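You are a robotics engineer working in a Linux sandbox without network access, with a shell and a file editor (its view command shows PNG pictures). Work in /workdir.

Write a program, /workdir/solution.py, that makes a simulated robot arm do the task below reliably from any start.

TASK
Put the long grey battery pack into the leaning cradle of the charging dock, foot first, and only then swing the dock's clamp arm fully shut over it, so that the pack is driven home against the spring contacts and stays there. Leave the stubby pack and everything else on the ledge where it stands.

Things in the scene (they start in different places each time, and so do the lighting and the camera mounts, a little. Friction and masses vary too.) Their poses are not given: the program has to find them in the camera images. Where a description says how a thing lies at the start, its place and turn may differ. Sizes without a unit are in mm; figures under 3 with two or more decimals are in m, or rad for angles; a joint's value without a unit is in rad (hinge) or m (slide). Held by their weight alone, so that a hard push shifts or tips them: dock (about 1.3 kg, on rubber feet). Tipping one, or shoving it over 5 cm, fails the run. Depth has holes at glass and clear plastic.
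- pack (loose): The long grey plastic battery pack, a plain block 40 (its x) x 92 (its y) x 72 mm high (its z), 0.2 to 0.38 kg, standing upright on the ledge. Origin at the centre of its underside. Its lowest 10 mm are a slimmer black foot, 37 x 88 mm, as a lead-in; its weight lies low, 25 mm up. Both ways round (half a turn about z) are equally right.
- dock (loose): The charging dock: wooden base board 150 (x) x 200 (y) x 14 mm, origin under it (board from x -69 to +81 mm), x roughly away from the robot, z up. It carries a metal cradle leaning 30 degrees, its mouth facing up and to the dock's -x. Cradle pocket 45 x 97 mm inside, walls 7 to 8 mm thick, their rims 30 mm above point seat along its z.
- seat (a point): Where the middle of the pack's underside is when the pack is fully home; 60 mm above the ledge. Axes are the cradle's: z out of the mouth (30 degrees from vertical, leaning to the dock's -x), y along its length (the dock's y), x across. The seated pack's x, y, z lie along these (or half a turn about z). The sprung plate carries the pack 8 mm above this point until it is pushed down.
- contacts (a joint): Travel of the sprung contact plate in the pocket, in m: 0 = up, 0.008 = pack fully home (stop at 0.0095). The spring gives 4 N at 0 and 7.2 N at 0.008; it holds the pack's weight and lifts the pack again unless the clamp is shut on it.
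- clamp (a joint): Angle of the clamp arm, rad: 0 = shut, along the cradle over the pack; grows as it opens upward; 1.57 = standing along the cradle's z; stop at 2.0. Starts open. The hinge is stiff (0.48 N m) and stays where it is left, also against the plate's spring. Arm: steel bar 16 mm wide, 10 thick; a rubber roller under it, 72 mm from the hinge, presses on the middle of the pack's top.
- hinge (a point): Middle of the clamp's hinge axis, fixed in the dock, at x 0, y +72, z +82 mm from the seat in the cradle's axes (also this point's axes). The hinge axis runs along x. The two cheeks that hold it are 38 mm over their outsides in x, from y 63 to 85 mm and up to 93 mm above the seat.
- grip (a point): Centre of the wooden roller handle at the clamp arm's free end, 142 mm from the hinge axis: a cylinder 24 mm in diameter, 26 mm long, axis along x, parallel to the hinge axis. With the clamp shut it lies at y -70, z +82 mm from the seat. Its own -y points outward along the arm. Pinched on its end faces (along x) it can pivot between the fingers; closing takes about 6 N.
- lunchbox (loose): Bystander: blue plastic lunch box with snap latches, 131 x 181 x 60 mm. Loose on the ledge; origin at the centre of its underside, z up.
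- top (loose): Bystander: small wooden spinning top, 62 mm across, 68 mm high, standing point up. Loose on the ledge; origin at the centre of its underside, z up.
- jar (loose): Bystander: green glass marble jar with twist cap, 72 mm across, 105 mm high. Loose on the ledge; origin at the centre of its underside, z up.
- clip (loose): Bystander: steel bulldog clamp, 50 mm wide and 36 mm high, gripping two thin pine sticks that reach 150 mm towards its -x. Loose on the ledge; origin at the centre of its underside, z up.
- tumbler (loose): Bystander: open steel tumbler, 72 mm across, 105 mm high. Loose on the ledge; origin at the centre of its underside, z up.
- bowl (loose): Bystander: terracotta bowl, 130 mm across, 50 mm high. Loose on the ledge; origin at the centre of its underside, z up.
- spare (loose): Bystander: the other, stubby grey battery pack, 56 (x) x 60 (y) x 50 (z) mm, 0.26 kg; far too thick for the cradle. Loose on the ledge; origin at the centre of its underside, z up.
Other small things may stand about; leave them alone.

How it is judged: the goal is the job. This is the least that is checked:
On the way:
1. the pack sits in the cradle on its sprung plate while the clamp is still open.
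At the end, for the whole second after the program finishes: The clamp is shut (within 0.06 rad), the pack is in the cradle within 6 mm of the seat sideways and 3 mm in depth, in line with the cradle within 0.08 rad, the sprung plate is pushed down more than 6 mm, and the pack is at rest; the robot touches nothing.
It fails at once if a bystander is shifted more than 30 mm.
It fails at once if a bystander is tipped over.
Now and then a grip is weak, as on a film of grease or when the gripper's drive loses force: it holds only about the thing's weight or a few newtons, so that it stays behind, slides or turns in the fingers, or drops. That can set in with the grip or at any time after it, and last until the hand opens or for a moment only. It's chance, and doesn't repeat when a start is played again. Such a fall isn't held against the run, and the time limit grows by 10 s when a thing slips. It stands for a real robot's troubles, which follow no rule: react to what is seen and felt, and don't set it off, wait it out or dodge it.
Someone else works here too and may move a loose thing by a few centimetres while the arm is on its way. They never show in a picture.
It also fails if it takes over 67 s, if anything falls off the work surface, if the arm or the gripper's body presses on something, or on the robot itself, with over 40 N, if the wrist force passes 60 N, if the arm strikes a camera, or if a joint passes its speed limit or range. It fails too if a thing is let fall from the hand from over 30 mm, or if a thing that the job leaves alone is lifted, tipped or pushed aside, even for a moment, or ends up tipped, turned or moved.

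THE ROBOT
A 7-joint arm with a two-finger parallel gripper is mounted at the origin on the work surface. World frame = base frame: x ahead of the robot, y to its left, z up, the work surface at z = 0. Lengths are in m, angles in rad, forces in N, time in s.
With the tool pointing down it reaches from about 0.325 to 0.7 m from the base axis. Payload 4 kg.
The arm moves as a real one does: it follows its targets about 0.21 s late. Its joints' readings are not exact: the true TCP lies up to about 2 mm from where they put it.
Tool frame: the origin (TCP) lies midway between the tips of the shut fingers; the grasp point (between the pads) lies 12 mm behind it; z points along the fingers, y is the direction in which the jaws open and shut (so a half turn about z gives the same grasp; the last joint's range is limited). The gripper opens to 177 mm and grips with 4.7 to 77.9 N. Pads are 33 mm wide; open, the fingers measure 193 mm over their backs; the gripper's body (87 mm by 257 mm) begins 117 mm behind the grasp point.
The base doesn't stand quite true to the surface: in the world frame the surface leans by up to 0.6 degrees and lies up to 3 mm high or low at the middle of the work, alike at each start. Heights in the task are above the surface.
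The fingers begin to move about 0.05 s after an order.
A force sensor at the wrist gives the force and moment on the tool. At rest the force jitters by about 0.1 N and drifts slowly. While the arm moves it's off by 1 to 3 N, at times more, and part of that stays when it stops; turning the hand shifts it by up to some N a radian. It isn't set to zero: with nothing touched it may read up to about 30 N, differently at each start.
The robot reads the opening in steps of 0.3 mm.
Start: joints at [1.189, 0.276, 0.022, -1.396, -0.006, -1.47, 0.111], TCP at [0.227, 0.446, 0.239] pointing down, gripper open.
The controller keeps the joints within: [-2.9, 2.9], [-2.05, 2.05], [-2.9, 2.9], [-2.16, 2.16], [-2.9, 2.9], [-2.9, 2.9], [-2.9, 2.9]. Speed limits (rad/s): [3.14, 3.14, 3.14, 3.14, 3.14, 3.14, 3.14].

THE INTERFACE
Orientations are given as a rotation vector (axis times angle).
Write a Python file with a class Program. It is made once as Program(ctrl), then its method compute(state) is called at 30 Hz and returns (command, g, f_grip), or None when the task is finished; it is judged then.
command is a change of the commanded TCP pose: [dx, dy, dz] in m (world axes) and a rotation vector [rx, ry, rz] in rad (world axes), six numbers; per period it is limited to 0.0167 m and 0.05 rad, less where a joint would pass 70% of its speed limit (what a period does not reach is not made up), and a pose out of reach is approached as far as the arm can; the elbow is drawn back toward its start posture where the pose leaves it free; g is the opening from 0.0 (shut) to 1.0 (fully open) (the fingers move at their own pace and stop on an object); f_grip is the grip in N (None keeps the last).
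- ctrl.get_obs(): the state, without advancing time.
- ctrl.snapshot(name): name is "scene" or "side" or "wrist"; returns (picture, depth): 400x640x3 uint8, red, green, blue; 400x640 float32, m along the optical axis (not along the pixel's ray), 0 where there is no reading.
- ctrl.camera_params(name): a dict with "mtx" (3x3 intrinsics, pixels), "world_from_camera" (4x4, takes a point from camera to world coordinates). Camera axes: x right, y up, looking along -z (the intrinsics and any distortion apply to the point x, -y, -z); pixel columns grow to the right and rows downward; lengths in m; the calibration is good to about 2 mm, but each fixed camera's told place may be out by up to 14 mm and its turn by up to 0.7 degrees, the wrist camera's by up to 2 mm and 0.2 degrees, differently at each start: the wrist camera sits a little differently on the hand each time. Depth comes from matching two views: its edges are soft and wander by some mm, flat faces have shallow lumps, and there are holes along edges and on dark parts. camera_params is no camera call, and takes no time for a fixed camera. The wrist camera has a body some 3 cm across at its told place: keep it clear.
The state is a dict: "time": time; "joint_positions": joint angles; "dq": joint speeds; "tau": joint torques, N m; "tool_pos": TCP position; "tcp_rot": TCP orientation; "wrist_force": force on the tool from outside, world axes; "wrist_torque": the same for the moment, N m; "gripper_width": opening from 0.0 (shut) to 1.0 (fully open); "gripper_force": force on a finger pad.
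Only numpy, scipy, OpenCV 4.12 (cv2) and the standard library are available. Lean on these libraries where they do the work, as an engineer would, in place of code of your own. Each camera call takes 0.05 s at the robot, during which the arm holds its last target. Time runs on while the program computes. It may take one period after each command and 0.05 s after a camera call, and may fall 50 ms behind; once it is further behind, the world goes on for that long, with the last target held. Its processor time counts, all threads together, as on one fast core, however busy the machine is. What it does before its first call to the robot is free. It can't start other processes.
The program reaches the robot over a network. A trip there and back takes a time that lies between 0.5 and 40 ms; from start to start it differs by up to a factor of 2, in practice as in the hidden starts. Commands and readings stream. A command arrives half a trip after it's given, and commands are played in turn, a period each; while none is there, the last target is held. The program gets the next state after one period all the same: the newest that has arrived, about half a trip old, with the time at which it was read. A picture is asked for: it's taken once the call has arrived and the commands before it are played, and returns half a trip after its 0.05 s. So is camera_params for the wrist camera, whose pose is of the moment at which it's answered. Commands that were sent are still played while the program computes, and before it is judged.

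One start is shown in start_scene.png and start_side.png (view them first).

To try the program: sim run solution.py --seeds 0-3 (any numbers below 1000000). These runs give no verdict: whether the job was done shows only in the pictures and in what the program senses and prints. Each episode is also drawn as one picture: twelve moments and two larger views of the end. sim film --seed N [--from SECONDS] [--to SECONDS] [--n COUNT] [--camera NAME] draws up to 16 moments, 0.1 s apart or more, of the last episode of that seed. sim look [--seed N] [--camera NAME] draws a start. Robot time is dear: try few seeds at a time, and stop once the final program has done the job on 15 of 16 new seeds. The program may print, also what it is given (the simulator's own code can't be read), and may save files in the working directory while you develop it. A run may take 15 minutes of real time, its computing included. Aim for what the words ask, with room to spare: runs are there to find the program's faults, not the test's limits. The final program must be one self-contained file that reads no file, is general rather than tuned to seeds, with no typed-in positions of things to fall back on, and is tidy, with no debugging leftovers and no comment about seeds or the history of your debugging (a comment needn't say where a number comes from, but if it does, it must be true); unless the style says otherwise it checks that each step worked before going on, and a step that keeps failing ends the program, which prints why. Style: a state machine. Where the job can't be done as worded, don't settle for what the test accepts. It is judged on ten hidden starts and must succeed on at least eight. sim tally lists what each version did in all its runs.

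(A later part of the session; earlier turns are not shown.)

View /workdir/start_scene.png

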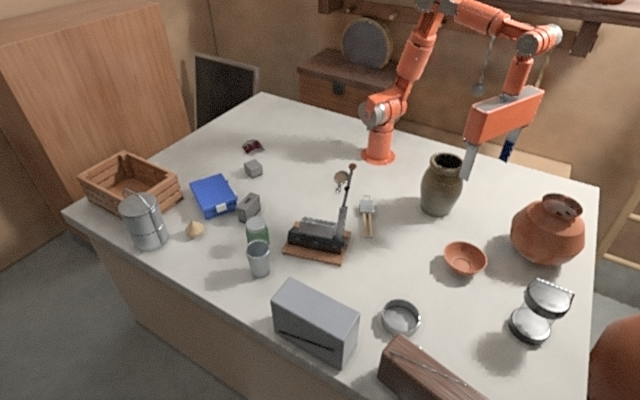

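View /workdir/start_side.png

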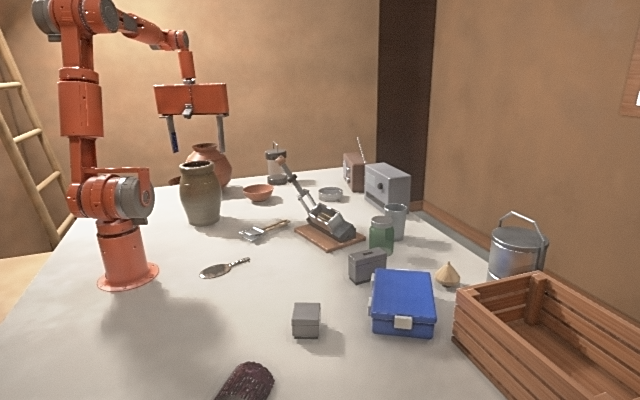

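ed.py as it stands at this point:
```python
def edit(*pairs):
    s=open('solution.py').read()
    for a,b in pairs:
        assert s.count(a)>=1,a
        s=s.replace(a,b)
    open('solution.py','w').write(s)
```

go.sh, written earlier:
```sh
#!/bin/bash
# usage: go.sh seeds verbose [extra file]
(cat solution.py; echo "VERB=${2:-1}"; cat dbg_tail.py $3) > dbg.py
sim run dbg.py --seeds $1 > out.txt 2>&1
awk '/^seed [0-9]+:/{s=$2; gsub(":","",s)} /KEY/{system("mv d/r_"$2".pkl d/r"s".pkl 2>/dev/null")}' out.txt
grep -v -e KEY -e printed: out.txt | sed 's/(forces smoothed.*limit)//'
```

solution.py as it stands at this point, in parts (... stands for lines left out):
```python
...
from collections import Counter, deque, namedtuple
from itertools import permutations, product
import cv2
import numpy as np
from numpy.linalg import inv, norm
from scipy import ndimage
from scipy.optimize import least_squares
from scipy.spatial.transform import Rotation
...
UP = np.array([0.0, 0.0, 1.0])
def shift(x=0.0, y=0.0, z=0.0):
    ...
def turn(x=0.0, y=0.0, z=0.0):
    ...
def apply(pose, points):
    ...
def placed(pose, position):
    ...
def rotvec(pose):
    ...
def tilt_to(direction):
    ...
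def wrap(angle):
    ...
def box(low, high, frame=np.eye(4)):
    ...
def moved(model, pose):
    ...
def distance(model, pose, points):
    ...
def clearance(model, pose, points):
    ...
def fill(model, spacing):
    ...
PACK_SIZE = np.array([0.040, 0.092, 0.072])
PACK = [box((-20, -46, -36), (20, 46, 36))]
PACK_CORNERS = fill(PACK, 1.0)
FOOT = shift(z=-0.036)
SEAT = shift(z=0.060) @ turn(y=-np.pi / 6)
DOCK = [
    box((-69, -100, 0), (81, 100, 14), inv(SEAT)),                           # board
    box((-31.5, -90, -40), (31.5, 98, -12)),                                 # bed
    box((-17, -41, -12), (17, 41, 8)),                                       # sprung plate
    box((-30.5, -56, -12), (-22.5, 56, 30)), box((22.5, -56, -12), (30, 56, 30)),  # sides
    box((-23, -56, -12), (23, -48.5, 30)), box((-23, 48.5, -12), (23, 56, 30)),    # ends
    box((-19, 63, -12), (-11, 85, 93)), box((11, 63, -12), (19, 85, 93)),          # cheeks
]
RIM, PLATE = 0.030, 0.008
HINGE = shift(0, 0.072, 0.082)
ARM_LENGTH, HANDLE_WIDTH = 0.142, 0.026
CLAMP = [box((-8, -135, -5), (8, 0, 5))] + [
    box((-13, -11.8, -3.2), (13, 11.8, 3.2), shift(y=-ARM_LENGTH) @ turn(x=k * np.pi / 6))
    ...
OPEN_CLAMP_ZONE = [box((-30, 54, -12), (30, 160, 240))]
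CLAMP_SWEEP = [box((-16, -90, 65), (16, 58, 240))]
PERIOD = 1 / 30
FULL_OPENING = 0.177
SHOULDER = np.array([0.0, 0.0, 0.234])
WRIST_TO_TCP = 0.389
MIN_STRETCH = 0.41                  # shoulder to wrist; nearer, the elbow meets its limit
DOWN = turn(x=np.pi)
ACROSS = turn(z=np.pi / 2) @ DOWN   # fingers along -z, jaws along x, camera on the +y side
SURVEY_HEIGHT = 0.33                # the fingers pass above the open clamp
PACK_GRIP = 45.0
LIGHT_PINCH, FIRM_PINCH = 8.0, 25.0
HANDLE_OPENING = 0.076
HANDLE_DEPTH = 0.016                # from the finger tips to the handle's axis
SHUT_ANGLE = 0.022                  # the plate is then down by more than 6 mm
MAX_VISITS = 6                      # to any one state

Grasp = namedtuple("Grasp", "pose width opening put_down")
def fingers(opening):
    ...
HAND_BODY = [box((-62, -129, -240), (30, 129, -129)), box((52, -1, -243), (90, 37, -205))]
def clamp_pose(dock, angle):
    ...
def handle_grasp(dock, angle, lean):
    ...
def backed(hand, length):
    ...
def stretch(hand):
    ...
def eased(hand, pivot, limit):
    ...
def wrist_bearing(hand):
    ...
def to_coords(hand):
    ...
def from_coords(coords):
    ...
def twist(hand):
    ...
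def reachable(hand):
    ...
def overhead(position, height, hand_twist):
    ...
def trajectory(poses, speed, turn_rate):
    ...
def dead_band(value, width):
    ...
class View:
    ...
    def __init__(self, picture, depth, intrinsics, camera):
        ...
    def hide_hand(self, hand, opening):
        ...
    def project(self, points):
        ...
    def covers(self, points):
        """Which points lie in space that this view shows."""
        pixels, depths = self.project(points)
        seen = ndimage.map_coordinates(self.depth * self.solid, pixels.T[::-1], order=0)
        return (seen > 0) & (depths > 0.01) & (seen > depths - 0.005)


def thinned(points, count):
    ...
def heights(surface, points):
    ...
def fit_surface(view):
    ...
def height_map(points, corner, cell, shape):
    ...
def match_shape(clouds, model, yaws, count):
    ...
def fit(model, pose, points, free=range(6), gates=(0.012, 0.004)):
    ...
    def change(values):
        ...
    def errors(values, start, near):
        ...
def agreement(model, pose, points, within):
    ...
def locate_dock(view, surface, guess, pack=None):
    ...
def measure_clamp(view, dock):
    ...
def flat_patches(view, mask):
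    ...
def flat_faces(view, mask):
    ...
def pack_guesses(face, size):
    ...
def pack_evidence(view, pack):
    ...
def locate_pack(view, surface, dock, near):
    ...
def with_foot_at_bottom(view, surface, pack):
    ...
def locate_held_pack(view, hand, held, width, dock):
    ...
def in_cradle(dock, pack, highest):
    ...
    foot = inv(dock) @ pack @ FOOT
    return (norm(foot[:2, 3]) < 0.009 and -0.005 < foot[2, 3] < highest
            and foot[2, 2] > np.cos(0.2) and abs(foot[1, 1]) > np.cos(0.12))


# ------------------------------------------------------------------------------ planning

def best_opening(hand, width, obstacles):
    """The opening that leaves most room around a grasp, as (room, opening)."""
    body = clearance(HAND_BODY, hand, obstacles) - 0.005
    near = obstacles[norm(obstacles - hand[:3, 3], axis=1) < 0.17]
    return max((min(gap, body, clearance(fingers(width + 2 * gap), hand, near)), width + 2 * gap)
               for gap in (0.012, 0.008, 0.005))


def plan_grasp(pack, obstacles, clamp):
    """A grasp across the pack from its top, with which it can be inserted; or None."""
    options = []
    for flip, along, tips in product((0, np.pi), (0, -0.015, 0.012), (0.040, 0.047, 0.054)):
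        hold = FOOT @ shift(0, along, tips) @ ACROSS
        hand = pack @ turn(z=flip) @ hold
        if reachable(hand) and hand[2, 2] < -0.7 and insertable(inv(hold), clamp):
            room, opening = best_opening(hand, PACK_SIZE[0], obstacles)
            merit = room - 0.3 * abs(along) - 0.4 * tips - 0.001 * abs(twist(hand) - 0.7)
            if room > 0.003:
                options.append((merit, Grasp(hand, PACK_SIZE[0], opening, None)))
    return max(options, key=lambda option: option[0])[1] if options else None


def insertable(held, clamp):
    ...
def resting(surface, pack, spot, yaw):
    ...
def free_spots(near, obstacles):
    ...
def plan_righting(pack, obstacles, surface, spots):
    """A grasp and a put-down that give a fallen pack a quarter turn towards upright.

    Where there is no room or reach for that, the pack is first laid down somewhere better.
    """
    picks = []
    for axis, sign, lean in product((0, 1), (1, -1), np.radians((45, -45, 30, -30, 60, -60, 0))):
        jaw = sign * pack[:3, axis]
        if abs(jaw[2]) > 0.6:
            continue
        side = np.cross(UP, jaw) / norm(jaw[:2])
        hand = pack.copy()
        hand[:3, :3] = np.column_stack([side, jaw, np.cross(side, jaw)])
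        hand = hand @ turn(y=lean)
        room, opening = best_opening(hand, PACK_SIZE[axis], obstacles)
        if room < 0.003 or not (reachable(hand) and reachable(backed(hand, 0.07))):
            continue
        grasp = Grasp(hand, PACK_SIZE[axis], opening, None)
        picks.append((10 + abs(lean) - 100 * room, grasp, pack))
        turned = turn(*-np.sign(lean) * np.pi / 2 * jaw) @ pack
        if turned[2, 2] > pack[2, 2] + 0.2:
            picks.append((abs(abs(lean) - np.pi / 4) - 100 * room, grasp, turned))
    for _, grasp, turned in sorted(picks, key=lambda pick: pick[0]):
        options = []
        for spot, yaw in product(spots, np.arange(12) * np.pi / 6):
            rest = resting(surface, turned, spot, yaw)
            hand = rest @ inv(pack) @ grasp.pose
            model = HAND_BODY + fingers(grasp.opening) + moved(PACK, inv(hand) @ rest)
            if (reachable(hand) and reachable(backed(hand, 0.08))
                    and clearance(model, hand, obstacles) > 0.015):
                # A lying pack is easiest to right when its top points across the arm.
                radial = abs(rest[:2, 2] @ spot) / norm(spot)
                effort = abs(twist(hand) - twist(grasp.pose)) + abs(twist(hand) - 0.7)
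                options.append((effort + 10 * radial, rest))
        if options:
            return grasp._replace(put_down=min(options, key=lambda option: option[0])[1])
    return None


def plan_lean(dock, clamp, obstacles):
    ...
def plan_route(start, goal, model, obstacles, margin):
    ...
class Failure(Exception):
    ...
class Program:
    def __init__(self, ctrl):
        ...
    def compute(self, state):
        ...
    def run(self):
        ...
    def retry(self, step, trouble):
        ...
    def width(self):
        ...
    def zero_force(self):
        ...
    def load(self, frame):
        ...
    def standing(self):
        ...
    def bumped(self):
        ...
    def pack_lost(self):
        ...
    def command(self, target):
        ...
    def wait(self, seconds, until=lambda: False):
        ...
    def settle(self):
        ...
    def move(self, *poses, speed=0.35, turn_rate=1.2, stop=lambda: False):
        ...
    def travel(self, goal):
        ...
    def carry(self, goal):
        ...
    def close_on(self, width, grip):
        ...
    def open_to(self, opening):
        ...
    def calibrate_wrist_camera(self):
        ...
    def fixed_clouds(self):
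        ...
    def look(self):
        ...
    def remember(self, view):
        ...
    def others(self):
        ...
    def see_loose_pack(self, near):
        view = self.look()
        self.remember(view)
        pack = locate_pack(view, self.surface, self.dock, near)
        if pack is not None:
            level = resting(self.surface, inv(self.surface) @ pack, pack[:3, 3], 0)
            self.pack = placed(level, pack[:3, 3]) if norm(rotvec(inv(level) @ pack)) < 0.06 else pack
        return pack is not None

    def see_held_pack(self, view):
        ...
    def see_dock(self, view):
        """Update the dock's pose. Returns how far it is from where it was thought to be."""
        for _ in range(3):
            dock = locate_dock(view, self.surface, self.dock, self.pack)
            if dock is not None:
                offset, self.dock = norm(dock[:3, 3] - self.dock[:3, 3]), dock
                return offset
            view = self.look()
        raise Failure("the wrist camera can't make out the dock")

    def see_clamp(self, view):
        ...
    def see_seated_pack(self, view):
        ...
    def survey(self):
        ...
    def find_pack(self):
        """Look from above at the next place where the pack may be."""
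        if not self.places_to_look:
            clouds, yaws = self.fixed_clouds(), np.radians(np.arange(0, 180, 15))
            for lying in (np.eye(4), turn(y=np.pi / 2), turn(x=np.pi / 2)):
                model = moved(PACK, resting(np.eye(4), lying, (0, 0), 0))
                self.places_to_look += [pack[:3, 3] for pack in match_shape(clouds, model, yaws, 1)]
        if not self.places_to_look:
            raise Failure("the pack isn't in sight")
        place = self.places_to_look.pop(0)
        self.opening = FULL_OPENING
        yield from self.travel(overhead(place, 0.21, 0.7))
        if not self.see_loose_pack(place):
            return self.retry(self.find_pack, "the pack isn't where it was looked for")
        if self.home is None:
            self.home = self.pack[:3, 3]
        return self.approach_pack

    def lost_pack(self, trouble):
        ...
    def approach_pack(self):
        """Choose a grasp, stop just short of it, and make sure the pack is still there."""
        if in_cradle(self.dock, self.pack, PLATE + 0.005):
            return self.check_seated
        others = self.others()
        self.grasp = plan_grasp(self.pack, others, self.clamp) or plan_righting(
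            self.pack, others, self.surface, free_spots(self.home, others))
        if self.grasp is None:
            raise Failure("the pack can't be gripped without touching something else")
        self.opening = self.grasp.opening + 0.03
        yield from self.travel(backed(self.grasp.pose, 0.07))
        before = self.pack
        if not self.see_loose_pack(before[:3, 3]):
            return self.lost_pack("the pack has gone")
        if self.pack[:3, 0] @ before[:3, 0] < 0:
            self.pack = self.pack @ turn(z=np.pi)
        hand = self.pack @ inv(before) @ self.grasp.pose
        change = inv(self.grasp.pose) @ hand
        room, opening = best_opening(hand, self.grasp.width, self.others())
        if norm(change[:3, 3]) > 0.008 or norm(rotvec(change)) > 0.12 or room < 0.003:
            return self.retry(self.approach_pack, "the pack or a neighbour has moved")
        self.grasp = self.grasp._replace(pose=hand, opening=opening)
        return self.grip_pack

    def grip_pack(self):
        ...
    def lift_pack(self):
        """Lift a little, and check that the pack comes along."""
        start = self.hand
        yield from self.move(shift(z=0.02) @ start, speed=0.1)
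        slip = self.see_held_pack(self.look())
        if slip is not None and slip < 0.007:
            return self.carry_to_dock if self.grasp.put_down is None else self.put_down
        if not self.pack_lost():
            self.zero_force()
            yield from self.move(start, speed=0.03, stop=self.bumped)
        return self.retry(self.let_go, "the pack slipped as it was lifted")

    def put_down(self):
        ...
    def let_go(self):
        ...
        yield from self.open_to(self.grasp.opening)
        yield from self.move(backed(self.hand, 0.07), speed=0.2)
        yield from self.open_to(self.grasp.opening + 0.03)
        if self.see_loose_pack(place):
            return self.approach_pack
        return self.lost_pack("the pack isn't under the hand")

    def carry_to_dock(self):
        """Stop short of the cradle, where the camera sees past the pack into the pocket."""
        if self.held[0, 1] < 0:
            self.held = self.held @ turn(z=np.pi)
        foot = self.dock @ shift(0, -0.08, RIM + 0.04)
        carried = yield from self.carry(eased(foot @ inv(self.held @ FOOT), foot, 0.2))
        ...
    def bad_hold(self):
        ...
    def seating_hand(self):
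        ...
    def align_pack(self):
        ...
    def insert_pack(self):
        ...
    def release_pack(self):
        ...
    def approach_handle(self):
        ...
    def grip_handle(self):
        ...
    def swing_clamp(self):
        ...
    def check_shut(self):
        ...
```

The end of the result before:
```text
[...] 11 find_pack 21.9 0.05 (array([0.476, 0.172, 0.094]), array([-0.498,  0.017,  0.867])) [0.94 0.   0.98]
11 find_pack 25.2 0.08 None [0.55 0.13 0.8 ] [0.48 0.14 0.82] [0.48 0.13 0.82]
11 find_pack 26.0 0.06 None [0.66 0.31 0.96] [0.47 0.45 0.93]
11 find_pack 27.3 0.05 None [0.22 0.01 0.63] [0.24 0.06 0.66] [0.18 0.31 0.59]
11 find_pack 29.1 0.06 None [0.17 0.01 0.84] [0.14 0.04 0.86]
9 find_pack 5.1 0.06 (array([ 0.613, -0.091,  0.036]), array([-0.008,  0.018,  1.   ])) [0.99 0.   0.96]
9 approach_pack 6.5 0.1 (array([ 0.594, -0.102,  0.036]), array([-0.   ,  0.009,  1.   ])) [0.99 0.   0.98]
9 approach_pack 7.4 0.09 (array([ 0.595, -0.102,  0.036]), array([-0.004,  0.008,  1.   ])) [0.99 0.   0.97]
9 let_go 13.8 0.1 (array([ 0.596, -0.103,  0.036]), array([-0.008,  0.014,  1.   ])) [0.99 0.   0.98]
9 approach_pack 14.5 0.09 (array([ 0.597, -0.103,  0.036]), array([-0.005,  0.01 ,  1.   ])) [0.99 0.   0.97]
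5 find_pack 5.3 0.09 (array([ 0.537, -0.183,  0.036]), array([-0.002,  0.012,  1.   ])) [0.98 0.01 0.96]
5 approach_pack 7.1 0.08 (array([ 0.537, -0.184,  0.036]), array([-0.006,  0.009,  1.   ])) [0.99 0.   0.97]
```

```bash
cd /workdir; python3 - <<'E'
from ed import edit
edit(
("""        seen = ndimage.map_coordinates(self.depth * self.solid, pixels.T[::-1], order=0)
""","""        farthest = cv2.dilate(self.depth * self.valid, np.ones((5, 5), np.uint8))
        seen = ndimage.map_coordinates(farthest, pixels.T[::-1], order=0)
"""),
("""        view = self.look()
        self.remember(view)
        pack =""","""        view = self.look()
        if self.pack is not None:
            self.obstacles = self.others()
        self.remember(view)
        pack ="""),
("def plan_grasp(pack, obstacles, clamp):","def plan_grasp(pack, obstacles, clamp, start):"),
("- 0.001 * abs(twist(hand) - 0.7)","- 0.002 * effort(start, hand)"),
("plan_grasp(self.pack, others, self.clamp)","plan_grasp(self.pack, others, self.clamp, self.hand)"),
("""                effort = abs(twist(hand) - twist(grasp.pose)) + abs(twist(hand) - 0.7)
                options.append((effort + 10""","""                options.append((effort(grasp.pose, hand) + 10"""),
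("def best_opening(",'''def effort(start, hand):
    """How far the hand has to turn to get to a pose, and from there to the dock."""
    return abs(twist(hand) - twist(start)) + abs(twist(hand) - USUAL_TWIST)


def best_opening('''),
("overhead(place, 0.21, 0.7)","overhead(place, 0.21, USUAL_TWIST)"),
("PACK_GRIP = 45.0","USUAL_TWIST = 0.7                   # about halfway to the hand's twist at the dock\nPACK_GRIP = 45.0"),
)
E
./go.sh 2,6,11 0
cat > inj.py <<'E'
def _inj(s,r):
    if not hasattr(s,'tdrop'): s.tdrop=None; s.frac=np.random.default_rng(s.key).uniform(0.6,2.6)
    if s.tdrop is None and s.cur=='carry_to_dock' and s.state['time']-s.t0>s.frac:
        s.tdrop=s.state['time']; print('INJECT drop at',s.tdrop,s.hand[:3,3])
    if s.tdrop and s.state['time']-s.tdrop<0.3: return r[0],0.044/.177,r[2]
    return r
Program.inject=_inj
E
./go.sh 10,12 1 inj.py
```

```text
seed 2: ran (33.27 s, 1.18 s of it while the program computed)
  peaks : {'wrist_N': 16.32, 'joint_speed': 0.38}; upsets: ['pack was moved 19 mm at 6.3 s']
    8.0 s: the pack or a neighbour has moved; going on with approach_pack.
    18.6 insert_pack load [-0.8 -0.   4.5] w 0.0399 bodyclear 0.059 cam 0.028 []
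    31.8 check_shut dock [512.3   2.8   1.9  -0.4   0.3 -13.6] clamp 0.004 foot [-0.3  2.9  0.3 -0.2 -0.1 -0.4] [0.82, '[ 1.  -1.6 -0.5 -0.1]', 0.94]
    Done: the pack is home and the clamp is shut.
    qmax [1.19 0.7  0.48 2.15 0.78 1.68 1.89]
seed 6: ran (36.99 s, 0.92 s of it while the program computed)
  peaks : {'wrist_N': 18.3, 'joint_speed': 0.38}
    11.0 s: the pack slipped as it was lifted; going on with let_go.
    22.1 insert_pack load [ 0.  -0.8  4.4] w 0.0399 bodyclear 0.064 cam 0.040 []
    35.5 check_shut dock [483.2 152.7   1.2  -0.3   0.5  -3.9] clamp 0.006 foot [-0.5  3.1  0.5 -0.2  0.1 -0. ] [0.86, '[ 0.5 -1.8  0.1 -0.4]', 0.94]
    Done: the pack is home and the clamp is shut.
    qmax [1.27 0.41 0.31 2.16 0.75 1.68 1.29]
seed 11: ran (31.06 s, 0.8 s of it while the program computed)
  peaks : {'wrist_N': 17.82, 'joint_speed': 0.36}
    17.3 insert_pack load [-0.5 -0.4  4.9] w 0.0399 bodyclear 0.037 cam 0.014 []
    29.6 check_shut dock [502.7 169.3  -2.1  -0.5   0.4  -0.6] clamp 0.008 foot [-0.5  0.2  1.1 -0.3 -0.  -0. ] [0.82, '[0.6 1.2 0.3 0.2]', 0.95]
    Done: the pack is home and the clamp is shut.
    qmax [1.2  0.54 0.41 2.16 0.75 1.68 0.88]
seed 2 drawn, picture: /workdir/pics/film_47_2.png
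seed 6 drawn, picture: /workdir/pics/film_47_6.png
seed 11 drawn, picture: /workdir/pics/film_47_11.png
3 run
seed 10: ran (40.74 s, 1.1 s of it while the program computed)
  peaks : {'wrist_N': 19.47, 'joint_speed': 0.35}
    3.2 survey dock [603.3 122.4  -2.4  -0.3   0.4 -11.8] clamp 1.863 [0.88, '[ 0.9 -5.9 -3.3  3.8]']
    5.9 find_pack pack [ 439.7 -346.2   37.6   -0.1    0.5   40.7] None [0.97]
    7.8 approach_pack pack [ 440.7 -344.5   37.8   -0.1    0.5   41. ] 0.064 [0.98]
    10.2 grip_pack load [-0.   0.2  2.5] w 0.0399 []
    11.1 lift_pack held [0.1 0.  4. ] -0.001 w 0.0399 [0.99]
    INJECT drop at 11.9833 [ 0.4509 -0.3008  0.1286]
    13.2 s: the pack fell from the hand; going on with find_pack.
    13.2 carry_to_dock dock [603.3 122.4  -2.4  -0.3   0.4 -11.8] clamp 1.863 []
    14.4 find_pack pack [ 494.1 -274.2   36.7   -0.1    0.5   47.3] 0.064 [0.96]
    16.2 approach_pack pack [ 494.6 -271.5   36.9   -0.1    0.5   48.1] 0.064 [0.98]
    18.5 grip_pack load [-0.5 -0.3 -5.9] w 0.0399 []
    19.4 lift_pack held [ 0.8 -0.   3.5] -0.002 w 0.0399 [0.99]
    23.1 carry_to_dock dock [606.5 120.2  -2.   -0.3   0.4 -11.8] clamp 1.863 [0.99, 0.94, '[ 3.3 -1.5 -1.5  0. ]']
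    24.7 align_pack held [ 0.6 -0.   3.4] -0.002 w 0.0399 [0.99, 0.87, '[ 0.4  0.1 -0.2  0.2]']
    26.6 insert_pack load [-0.1 -0.6  3.8] w 0.0399 bodyclear 0.060 cam 0.029 []
    28.3 release_pack foot [ 0.2 -0.8  8.4 -0.1  0.2  0.9] [1.0]
    29.9 approach_handle dock [605.9 119.7  -2.1  -0.3   0.4 -11.7] clamp 1.869 [0.88, '[-0.5 -0.6  0.2  0.1]']
    32.1 grip_handle load [1.6 0.2 1.6] w 0.0258 []
    37.5 swing_clamp load [ 0.9  1.4 16.2] w 0.0258 []
    39.3 check_shut dock [605.3 120.2  -2.   -0.3   0.4 -10.7] clamp 0.002 foot [-0.2 -1.4  0.5 -0.1  0.2  0.9] [0.87, '[-0.5  0.4  0.5  0.8]', 0.93]
    Done: the pack is home and the clamp is shut.
    qmax [1.19 0.56 0.31 2.12 0.64 1.74 0.68]
seed 12: ran (37.78 s, 1.03 s of it while the program computed)
  peaks : {'wrist_N': 17.43, 'joint_speed': 0.38}
    3.4 survey dock [659.7 133.3  -1.3  -0.2   0.5   9.7] clamp 1.664 [0.89, '[ 1.9 -1.8 -2.6  1.6]']
    5.3 find_pack pack [423.  -76.2  37.8   0.1   0.5  87.3] None [0.97]
    6.9 approach_pack pack [423.3 -75.7  38.1   0.1   0.5  88.3] 0.064 [0.98]
    9.1 grip_pack load [-2.4 -0.8 -7.4] w 0.0399 []
    10.0 lift_pack held [0.4 0.  3.9] -0.001 w 0.0399 [0.99]
    INJECT drop at 11.3333 [ 0.516  -0.0172  0.1061]
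    12.4 s: the pack fell from the hand; going on with find_pack.
    12.4 carry_to_dock dock [659.7 133.3  -1.3  -0.2   0.5   9.7] clamp 1.664 []
    13.9 find_pack pack [567.2  10.   36.3   0.6   0.5 163.1] 0.064 [0.98]
    15.4 approach_pack pack [568.1   9.4  36.5   0.6   0.5 162.3] 0.064 [0.97]
    17.7 grip_pack load [ 0.3  0.1 -3.4] w 0.0399 []
    18.6 lift_pack held [-0.3  0.   3.6] 0.004 w 0.0399 [0.99]
    20.6 carry_to_dock dock [661.2 131.9  -0.9  -0.2   0.5   9.7] clamp 1.664 [0.99, 0.94, '[ 1.3 -1.7 -0.3 -0. ]']
    22.1 align_pack held [-0.3  0.   3.5] 0.004 w 0.0399 [0.99, 0.87, '[ 0.7  0.4 -0.4  0.5]']
    24.0 insert_pack load [-0.5  0.4  4.6] w 0.0399 bodyclear 0.045 cam 0.016 []
    25.6 release_pack foot [ 0.1 -1.2  8.4  0.  -0.   0.9] [1.0]
    27.3 approach_handle dock [661.3 130.5  -1.2  -0.2   0.5   9.8] clamp 1.673 [0.88, '[-0.3 -1.4 -0.1  0.1]']
    29.5 grip_handle load [2.1 0.2 0.6] w 0.0258 []
    34.5 swing_clamp load [-2.  -0.4 15.3] w 0.0258 []
    36.3 check_shut dock [661.  131.5  -1.1  -0.2   0.5   9.6] clamp 0.002 foot [-0.3 -1.8  0.6 -0.2  0.4 -0.3] [0.86, '[-0.1  1.   0.2 -0.2]', 0.92]
    Done: the pack is home and the clamp is shut.
    qmax [1.19 0.56 0.19 1.91 0.27 1.79 1.64]
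seed 10 drawn, picture: /workdir/pics/film_49_10.png
seed 12 drawn, picture: /workdir/pics/film_49_12.png
2 run
```

```bash
cd /workdir; cat > inj.py <<'E'
def _inj(s,r):
    if not hasattr(s,'tdrop'): s.tdrop=None; s.frac=np.random.default_rng(s.key).uniform(0.05,0.27)
    if s.tdrop is None and s.cur in('carry_to_dock','align_pack') and norm((inv(s.dock)@s.hand)[:2,3])<s.frac:
        s.tdrop=s.state['time']; print('INJECT drop at',s.tdrop,s.hand[:3,3],s.frac)
    if s.tdrop and s.state['time']-s.tdrop<0.3: return r[0],0.044/.177,r[2]
    return r
Program.inject=_inj
E
./go.sh 13-17 1 inj.py
```

```text
seed 13: ran (54.89 s, 1.23 s of it while the program computed)
  peaks : {'wrist_N': 23.46, 'joint_speed': 0.57}; upsets: ['pack was moved 32 mm at 4.5 s']
    2.8 survey dock [640.9 283.2  -5.5  -0.4   0.2  -8.2] clamp 1.74 [0.88, '[-1.4  4.9 -5.5  0.1]']
    5.6 find_pack pack [ 483.2 -297.7   36.1   -0.2    0.5   71.8] None [0.97]
    7.3 approach_pack pack [ 483.1 -297.2   37.    -0.2    0.5   72.2] 0.064 [0.97]
    9.5 grip_pack load [-0.4 -0.4 -6.6] w 0.0399 []
    10.4 lift_pack held [-0.4  0.   4.8] 0.003 w 0.0399 [0.99]
    INJECT drop at 12.5833 [0.5503 0.0673 0.1854] 0.23050988919129106
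    13.6 s: the pack fell from the hand; going on with find_pack.
    13.6 carry_to_dock dock [640.9 283.2  -5.5  -0.4   0.2  -8.2] clamp 1.74 []
    15.0 find_pack pack [442.9 229.4  16.1 -12.  -89.3 -11.4] 0.064 [0.97]
    18.4 approach_pack pack [447.1 231.   19.  -11.8 -89.3 -11.2] 0.11599999999999999 [0.98]
    20.7 grip_pack load [-0.4 -0.2  0.2] w 0.0915 []
    22.9 s: the pack slipped as it was lifted; going on with let_go.
    22.9 lift_pack held [0. 0. 0.] 0.865 w 0.0915 [0.32, 0.44, 0.44]
    24.8 let_go pack [447.2 230.1  19.2 -11.7 -89.3 -11.1] 0.11599999999999999 [0.98]
    25.5 approach_pack pack [447.3 230.2  19.1 -11.7 -89.3 -11.1] 0.11599999999999999 [0.98]
    27.8 grip_pack load [-0.3  0.2 -0.3] w 0.0918 []
    30.0 s: the pack slipped as it was lifted; going on with let_go.
    30.0 lift_pack held [0. 0. 0.] 0.865 w 0.0918 [0.64, 0.62, 0.61]
    31.8 let_go pack [448.1 230.7  19.2 -11.3 -89.3 -10.7] 0.11599999999999999 [0.98]
    32.6 approach_pack pack [448.1 230.4  19.2 -11.4 -89.3 -10.7] 0.11599999999999999 [0.98]
    35.2 grip_pack load [ 1.3 -0.1  0.6] w 0.0915 []
    37.4 s: the pack slipped as it was lifted; going on with let_go.
    37.4 lift_pack held [-0.  0.  0.] 0.865 w 0.0915 [0.32, 0.32, 0.46]
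    39.3 let_go pack [448.4 230.   19.2 -11.3 -89.3 -10.7] 0.11599999999999999 [0.98]
    40.0 approach_pack pack [448.4 230.5  19.1 -11.2 -89.3 -10.6] 0.11599999999999999 [0.98]
    42.3 grip_pack load [-3.2 -0.5 -6.2] w 0.0915 []
    44.5 s: the pack slipped as it was lifted; going on with let_go.
    44.5 lift_pack held [0. 0. 0.] 0.865 w 0.0915 [0.3, 0.31, 0.43]
    46.4 let_go pack [449.1 230.8  19.2 -11.6 -89.3 -10.9] 0.11599999999999999 [0.98]
    47.1 approach_pack pack [449.1 230.4  19.2 -11.4 -89.3 -10.7] 0.11599999999999999 [0.98]
    49.5 grip_pack load [-0.3 -0.1 -1.4] w 0.0918 []
    51.6 s: the pack slipped as it was lifted; going on with let_go.
    51.6 lift_pack held [ 0. -0. -0.] 0.865 w 0.0915 [0.34, 0.33, 0.33]
    53.4 let_go pack [447.9 231.9  19.2 -11.2 -89.3 -10.6] 0.11599999999999999 [0.98]
    Stopped in approach_pack: it keeps failing: the pack slipped as it was lifted.
    qmax [1.65 0.59 0.76 2.16 0.67 1.85 1.68]
seed 14: ran (38.69 s, 1.29 s of it while the program computed)
  peaks : {'wrist_N': 9.69, 'joint_speed': 0.37}
    3.2 survey dock [563.2  82.5  -1.   -0.3   0.3  -6.2] clamp 1.869 [0.89, '[ 2.2 -3.8 -2.4  1.7]']
    6.1 find_pack pack [ 534.7 -419.3   38.3    0.1    0.5  101.5] None [0.97]
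    7.5 approach_pack pack [ 535.5 -420.    38.5    0.1    0.5  101.4] 0.064 [0.97]
    9.8 grip_pack load [-0.2 -0.5 -4.7] w 0.0399 []
    10.8 lift_pack held [0.5 0.  3.4] 0.000 w 0.0399 [0.99]
    INJECT drop at 12.4333 [ 0.5163 -0.1731  0.1708] 0.26450533870078535
    14.0 s: the pack fell from the hand; going on with find_pack.
    14.0 carry_to_dock dock [563.2  82.5  -1.   -0.3   0.3  -6.2] clamp 1.869 []
    15.6 find_pack pack [580.1 -56.9  45.5  80.3  48.6  47.9] 0.064 [0.97]
    17.7 approach_pack pack [579.7 -54.6  45.8  80.9  47.1  46.4] 0.056 [0.98]
    19.8 grip_pack load [-0.6 -0.2 -8.1] w 0.0399 []
    20.7 lift_pack held [1.  0.  0.2] 1.000 w 0.0399 [0.99]
    26.1 put_down held [1.3 0.  0.2] 1.000 w 0.0399 [0.99]
    27.9 let_go pack [ 485.6 -369.3   48.3  -27.2 -111.4  112. ] 0.056 [0.98]
    29.6 s: the pack or a neighbour has moved; going on with approach_pack.
    29.6 approach_pack pack [ 485.5 -370.1   50.    27.7  112.3  111.7] 0.064 [0.99]
    32.1 s: the pack or a neighbour has moved; going on with approach_pack.
    32.1 approach_pack pack [ 485.6 -369.9   46.6  -27.4 -111.3  111.9] 0.064 [0.98]
    34.6 s: the pack or a neighbour has moved; going on with approach_pack.
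    34.6 approach_pack pack [ 485.5 -370.1   50.1   27.8  112.3  111.6] 0.064 [0.99]
    37.2 s: the pack or a neighbour has moved; going on with approach_pack.
    37.2 approach_pack pack [ 485.7 -369.9   46.6  -27.  -111.5  112.2] 0.064 [0.98]
    Stopped in approach_pack: it keeps failing: the pack or a neighbour has moved.
    qmax [1.2  0.94 0.4  2.11 0.64 1.72 2.22]
seed 15: ran (46.36 s, 0.92 s of it while the program computed)
  peaks : {'wrist_N': 15.48, 'joint_speed': 0.37}
    2.6 survey dock [593.5 289.5  -0.7  -0.5   0.5 -15.4] clamp 1.927 [0.87, '[ 2.5 -0.2 -2.2  0.8]']
    5.7 find_pack pack [ 463.3 -313.6   40.1    0.1    0.8   78.4] None [0.95]
    7.2 approach_pack pack [ 463.6 -313.1   40.1    0.1    0.8   78.6] 0.064 [0.98]
    9.4 grip_pack load [-0.3 -0.1 -3. ] w 0.0399 []
    10.2 lift_pack held [ 0.  -0.   4.8] 0.001 w 0.0399 [0.99]
    INJECT drop at 12.975 [0.5183 0.2085 0.1679] 0.10177756166210203
    13.6 s: the pack has turned in the fingers; going on with put_down.
    13.6 carry_to_dock dock [593.5 289.5  -0.7  -0.5   0.5 -15.4] clamp 1.927 [0.68, 0.68, 0.68]
    18.4 put_down held [ 0.  -0.   4.8] 0.001 w 0.0428 [0.69, 0.69, 0.69]
    20.2 let_go pack [ 395.7 -358.8   40.8    0.8    0.7  164.5] 0.064 [0.98]
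    21.3 approach_pack pack [ 395.5 -358.5   40.8    0.8    0.7  164.8] 0.064 [0.98]
    23.5 grip_pack load [ 0.7 -0.9 -3. ] w 0.0399 []
    24.4 lift_pack held [-0.5 -0.   4. ] 0.004 w 0.0399 [0.99]
    27.8 carry_to_dock dock [595.  288.2  -1.   -0.5   0.5 -15.7] clamp 1.927 [0.99, 0.94, '[ 1.4 -0.8 -1.2 -0.3]']
    29.5 align_pack held [-0.8 -0.   3.9] 0.003 w 0.0399 [0.99, 0.86, '[ 0.7  0.2 -0.1  0.7]']
    31.4 insert_pack load [-0.1 -0.6  4.1] w 0.0399 bodyclear 0.063 cam 0.035 []
    33.2 release_pack foot [-0.1 -0.6  8.7 -0.1  0.4  1.9] [1.0]
    35.0 approach_handle dock [594.7 288.   -0.3  -0.5   0.5 -15.3] clamp 1.934 [0.86, '[ 0.1 -0.3  0.8  0.4]']
    37.2 grip_handle load [1.2 0.6 1.8] w 0.0258 []
    43.0 swing_clamp load [-0.5  0.1 13.5] w 0.0258 []
    44.9 check_shut dock [594.2 287.4  -0.8  -0.5   0.5 -14.3] clamp 0.004 foot [-1.2 -1.5  0.7 -0.2  0.4  0.1] [0.87, '[-0.6 -0.7 -0.3  0.8]', 0.93]
    Done: the pack is home and the clamp is shut.
    qmax [1.19 0.55 0.33 2.04 0.7  1.82 1.99]
seed 16: ran (53.24 s, 1.2 s of it while the program computed)
  peaks : {'wrist_N': 15.47, 'joint_speed': 0.38}; upsets: ['pack was moved 20 mm at 4.8 s']
    3.5 survey dock [642.   86.    0.6  -0.4   0.4  -5. ] clamp 1.834 [0.89, '[-6.2 -7.7  4.3  2.8]']
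    5.9 find_pack pack [ 455.2 -280.4   39.7    0.3    0.7  130.9] None [0.98]
    7.3 approach_pack pack [ 457.  -281.5   39.6    0.3    0.7  132.4] 0.056 [0.97]
    9.6 grip_pack load [ 0.4 -0.9 -1.6] w 0.0399 []
    10.5 lift_pack held [-0.1  0.   3.6] -0.000 w 0.0399 [0.99]
    INJECT drop at 11.7667 [ 0.528  -0.1169  0.1444] 0.2200241576810975
    13.1 s: the pack fell from the hand; going on with find_pack.
    13.1 carry_to_dock dock [642.   86.    0.6  -0.4   0.4  -5. ] clamp 1.834 []
    14.7 find_pack pack [502.9 -59.4  21.8 -37.7 -84.1 -36.8] 0.056 [0.97]
    17.2 approach_pack pack [506.4 -58.2  23.1 -37.6 -84.1 -36.7] 0.11599999999999999 [0.98]
    19.5 grip_pack load [ 1.2 -0.3  0.5] w 0.0915 []
    21.6 s: the pack slipped as it was lifted; going on with let_go.
    21.6 lift_pack held [0. 0. 0.] 0.866 w 0.0915 [0.31, 0.33, 0.42]
    23.4 let_go pack [505.7 -58.6  23.2 -37.4 -84.1 -36.6] 0.11599999999999999 [0.98]
    24.2 approach_pack pack [505.2 -59.1  23.3 -37.3 -84.2 -36.4] 0.11599999999999999 [0.98]
    26.5 grip_pack load [-0.7  0.3 -0.3] w 0.0915 []
    28.7 s: the pack slipped as it was lifted; going on with let_go.
    28.7 lift_pack held [0. 0. 0.] 0.866 w 0.0915 [0.32, 0.31, 0.43]
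    30.5 let_go pack [504.5 -59.3  23.3 -37.  -84.3 -36.1] 0.11599999999999999 [0.98]
    31.3 approach_pack pack [504.5 -59.2  23.3 -37.1 -84.2 -36.3] 0.11599999999999999 [0.98]
    33.6 grip_pack load [0.7 0.8 1.5] w 0.0915 []
    35.9 s: the pack slipped as it was lifted; going on with let_go.
    35.9 lift_pack held [-0.  0.  0.] 0.866 w 0.0915 [0.32, 0.31, 0.43]
    37.7 let_go pack [504.4 -58.4  23.5 -36.9 -84.3 -36. ] 0.11599999999999999 [0.98]
    38.4 approach_pack pack [504.5 -58.3  23.3 -36.7 -84.3 -35.9] 0.11599999999999999 [0.98]
    40.7 grip_pack load [-2.   0.1 -0.1] w 0.0915 []
    42.9 s: the pack slipped as it was lifted; going on with let_go.
    42.9 lift_pack held [-0.  0.  0.] 0.866 w 0.0915 [0.33, 0.33, 0.33]
    44.7 let_go pack [504.3 -56.9  23.3 -36.6 -84.4 -35.8] 0.11599999999999999 [0.98]
    45.5 approach_pack pack [504.3 -57.   23.4 -36.6 -84.4 -35.7] 0.11599999999999999 [0.98]
    47.8 grip_pack load [-3.2 -0.3 -3. ] w 0.0915 []
    50.0 s: the pack slipped as it was lifted; going on with let_go.
    50.0 lift_pack held [ 0.  0. -0.] 0.866 w 0.0915 [0.31, 0.32, 0.42]
    51.8 let_go pack [505.1 -56.4  23.4 -36.5 -84.4 -35.6] 0.11599999999999999 [0.98]
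    Stopped in approach_pack: it keeps failing: the pack slipped as it was lifted.
    qmax [1.19 0.57 0.74 2.16 0.7  1.78 1.69]
seed 17: ran (31.42 s, 1.11 s of it while the program computed)
  peaks : {'wrist_N': 4.7, 'joint_speed': 0.71}
    3.4 survey dock [639.2 135.3  -0.1  -0.4   0.4  -4.4] clamp 1.954 [0.89, '[-5.5  6.   3.1  3.4]']
    5.8 find_pack pack [ 396.5 -223.7   39.7   -0.3    0.5   39.2] None [0.97]
    7.7 approach_pack pack [ 397.  -223.2   39.7   -0.3    0.5   39.5] 0.064 [0.98]
    10.0 grip_pack load [-0.1 -0.5 -3.2] w 0.0399 []
    10.8 lift_pack held [0.1 0.  4.7] 0.006 w 0.0399 [0.99]
    INJECT drop at 14.075 [0.5737 0.0521 0.1805] 0.09041522657582157
    14.9 s: the pack fell from the hand; going on with find_pack.
    14.9 carry_to_dock dock [639.2 135.3  -0.1  -0.4   0.4  -4.4] clamp 1.954 []
    16.5 find_pack pack [454.5  17.4  21.5  77.4  63.1 -78.4] 0.064 [0.98]
    18.4 s: the pack or a neighbour has moved; going on with approach_pack.
    18.4 approach_pack pack [455.9  16.6  20.8 -60.7  75.1  60.5] 0.11599999999999999 [0.98]
    20.8 s: the pack or a neighbour has moved; going on with approach_pack.
    20.8 approach_pack pack [454.5  19.6  21.1  77.3  63.2 -78.3] 0.11599999999999999 [0.99]
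    24.3 s: the pack or a neighbour has moved; going on with approach_pack.
    24.3 approach_pack pack [455.4  16.6  20.7 -60.6  75.1  60.5] 0.11599999999999999 [0.98]
    26.6 s: the pack or a neighbour has moved; going on with approach_pack.
    26.6 approach_pack pack [455.2  19.5  21.1  77.3  63.2 -78.3] 0.11599999999999999 [0.99]
    30.0 s: the pack or a neighbour has moved; going on with approach_pack.
    30.0 approach_pack pack [455.2  16.7  20.7 -60.9  74.9  60.7] 0.11599999999999999 [0.98]
    Stopped in approach_pack: it keeps failing: the pack or a neighbour has moved.
    qmax [1.19 0.78 0.28 2.01 0.78 1.78 2.34]
seed 13 drawn, picture: /workdir/pics/film_54_13.png
seed 14 drawn, picture: /workdir/pics/film_54_14.png
seed 15 drawn, picture: /workdir/pics/film_54_15.png
seed 16 drawn, picture: /workdir/pics/film_54_16.png
seed 17 drawn, picture: /workdir/pics/film_54_17.png
5 run
```

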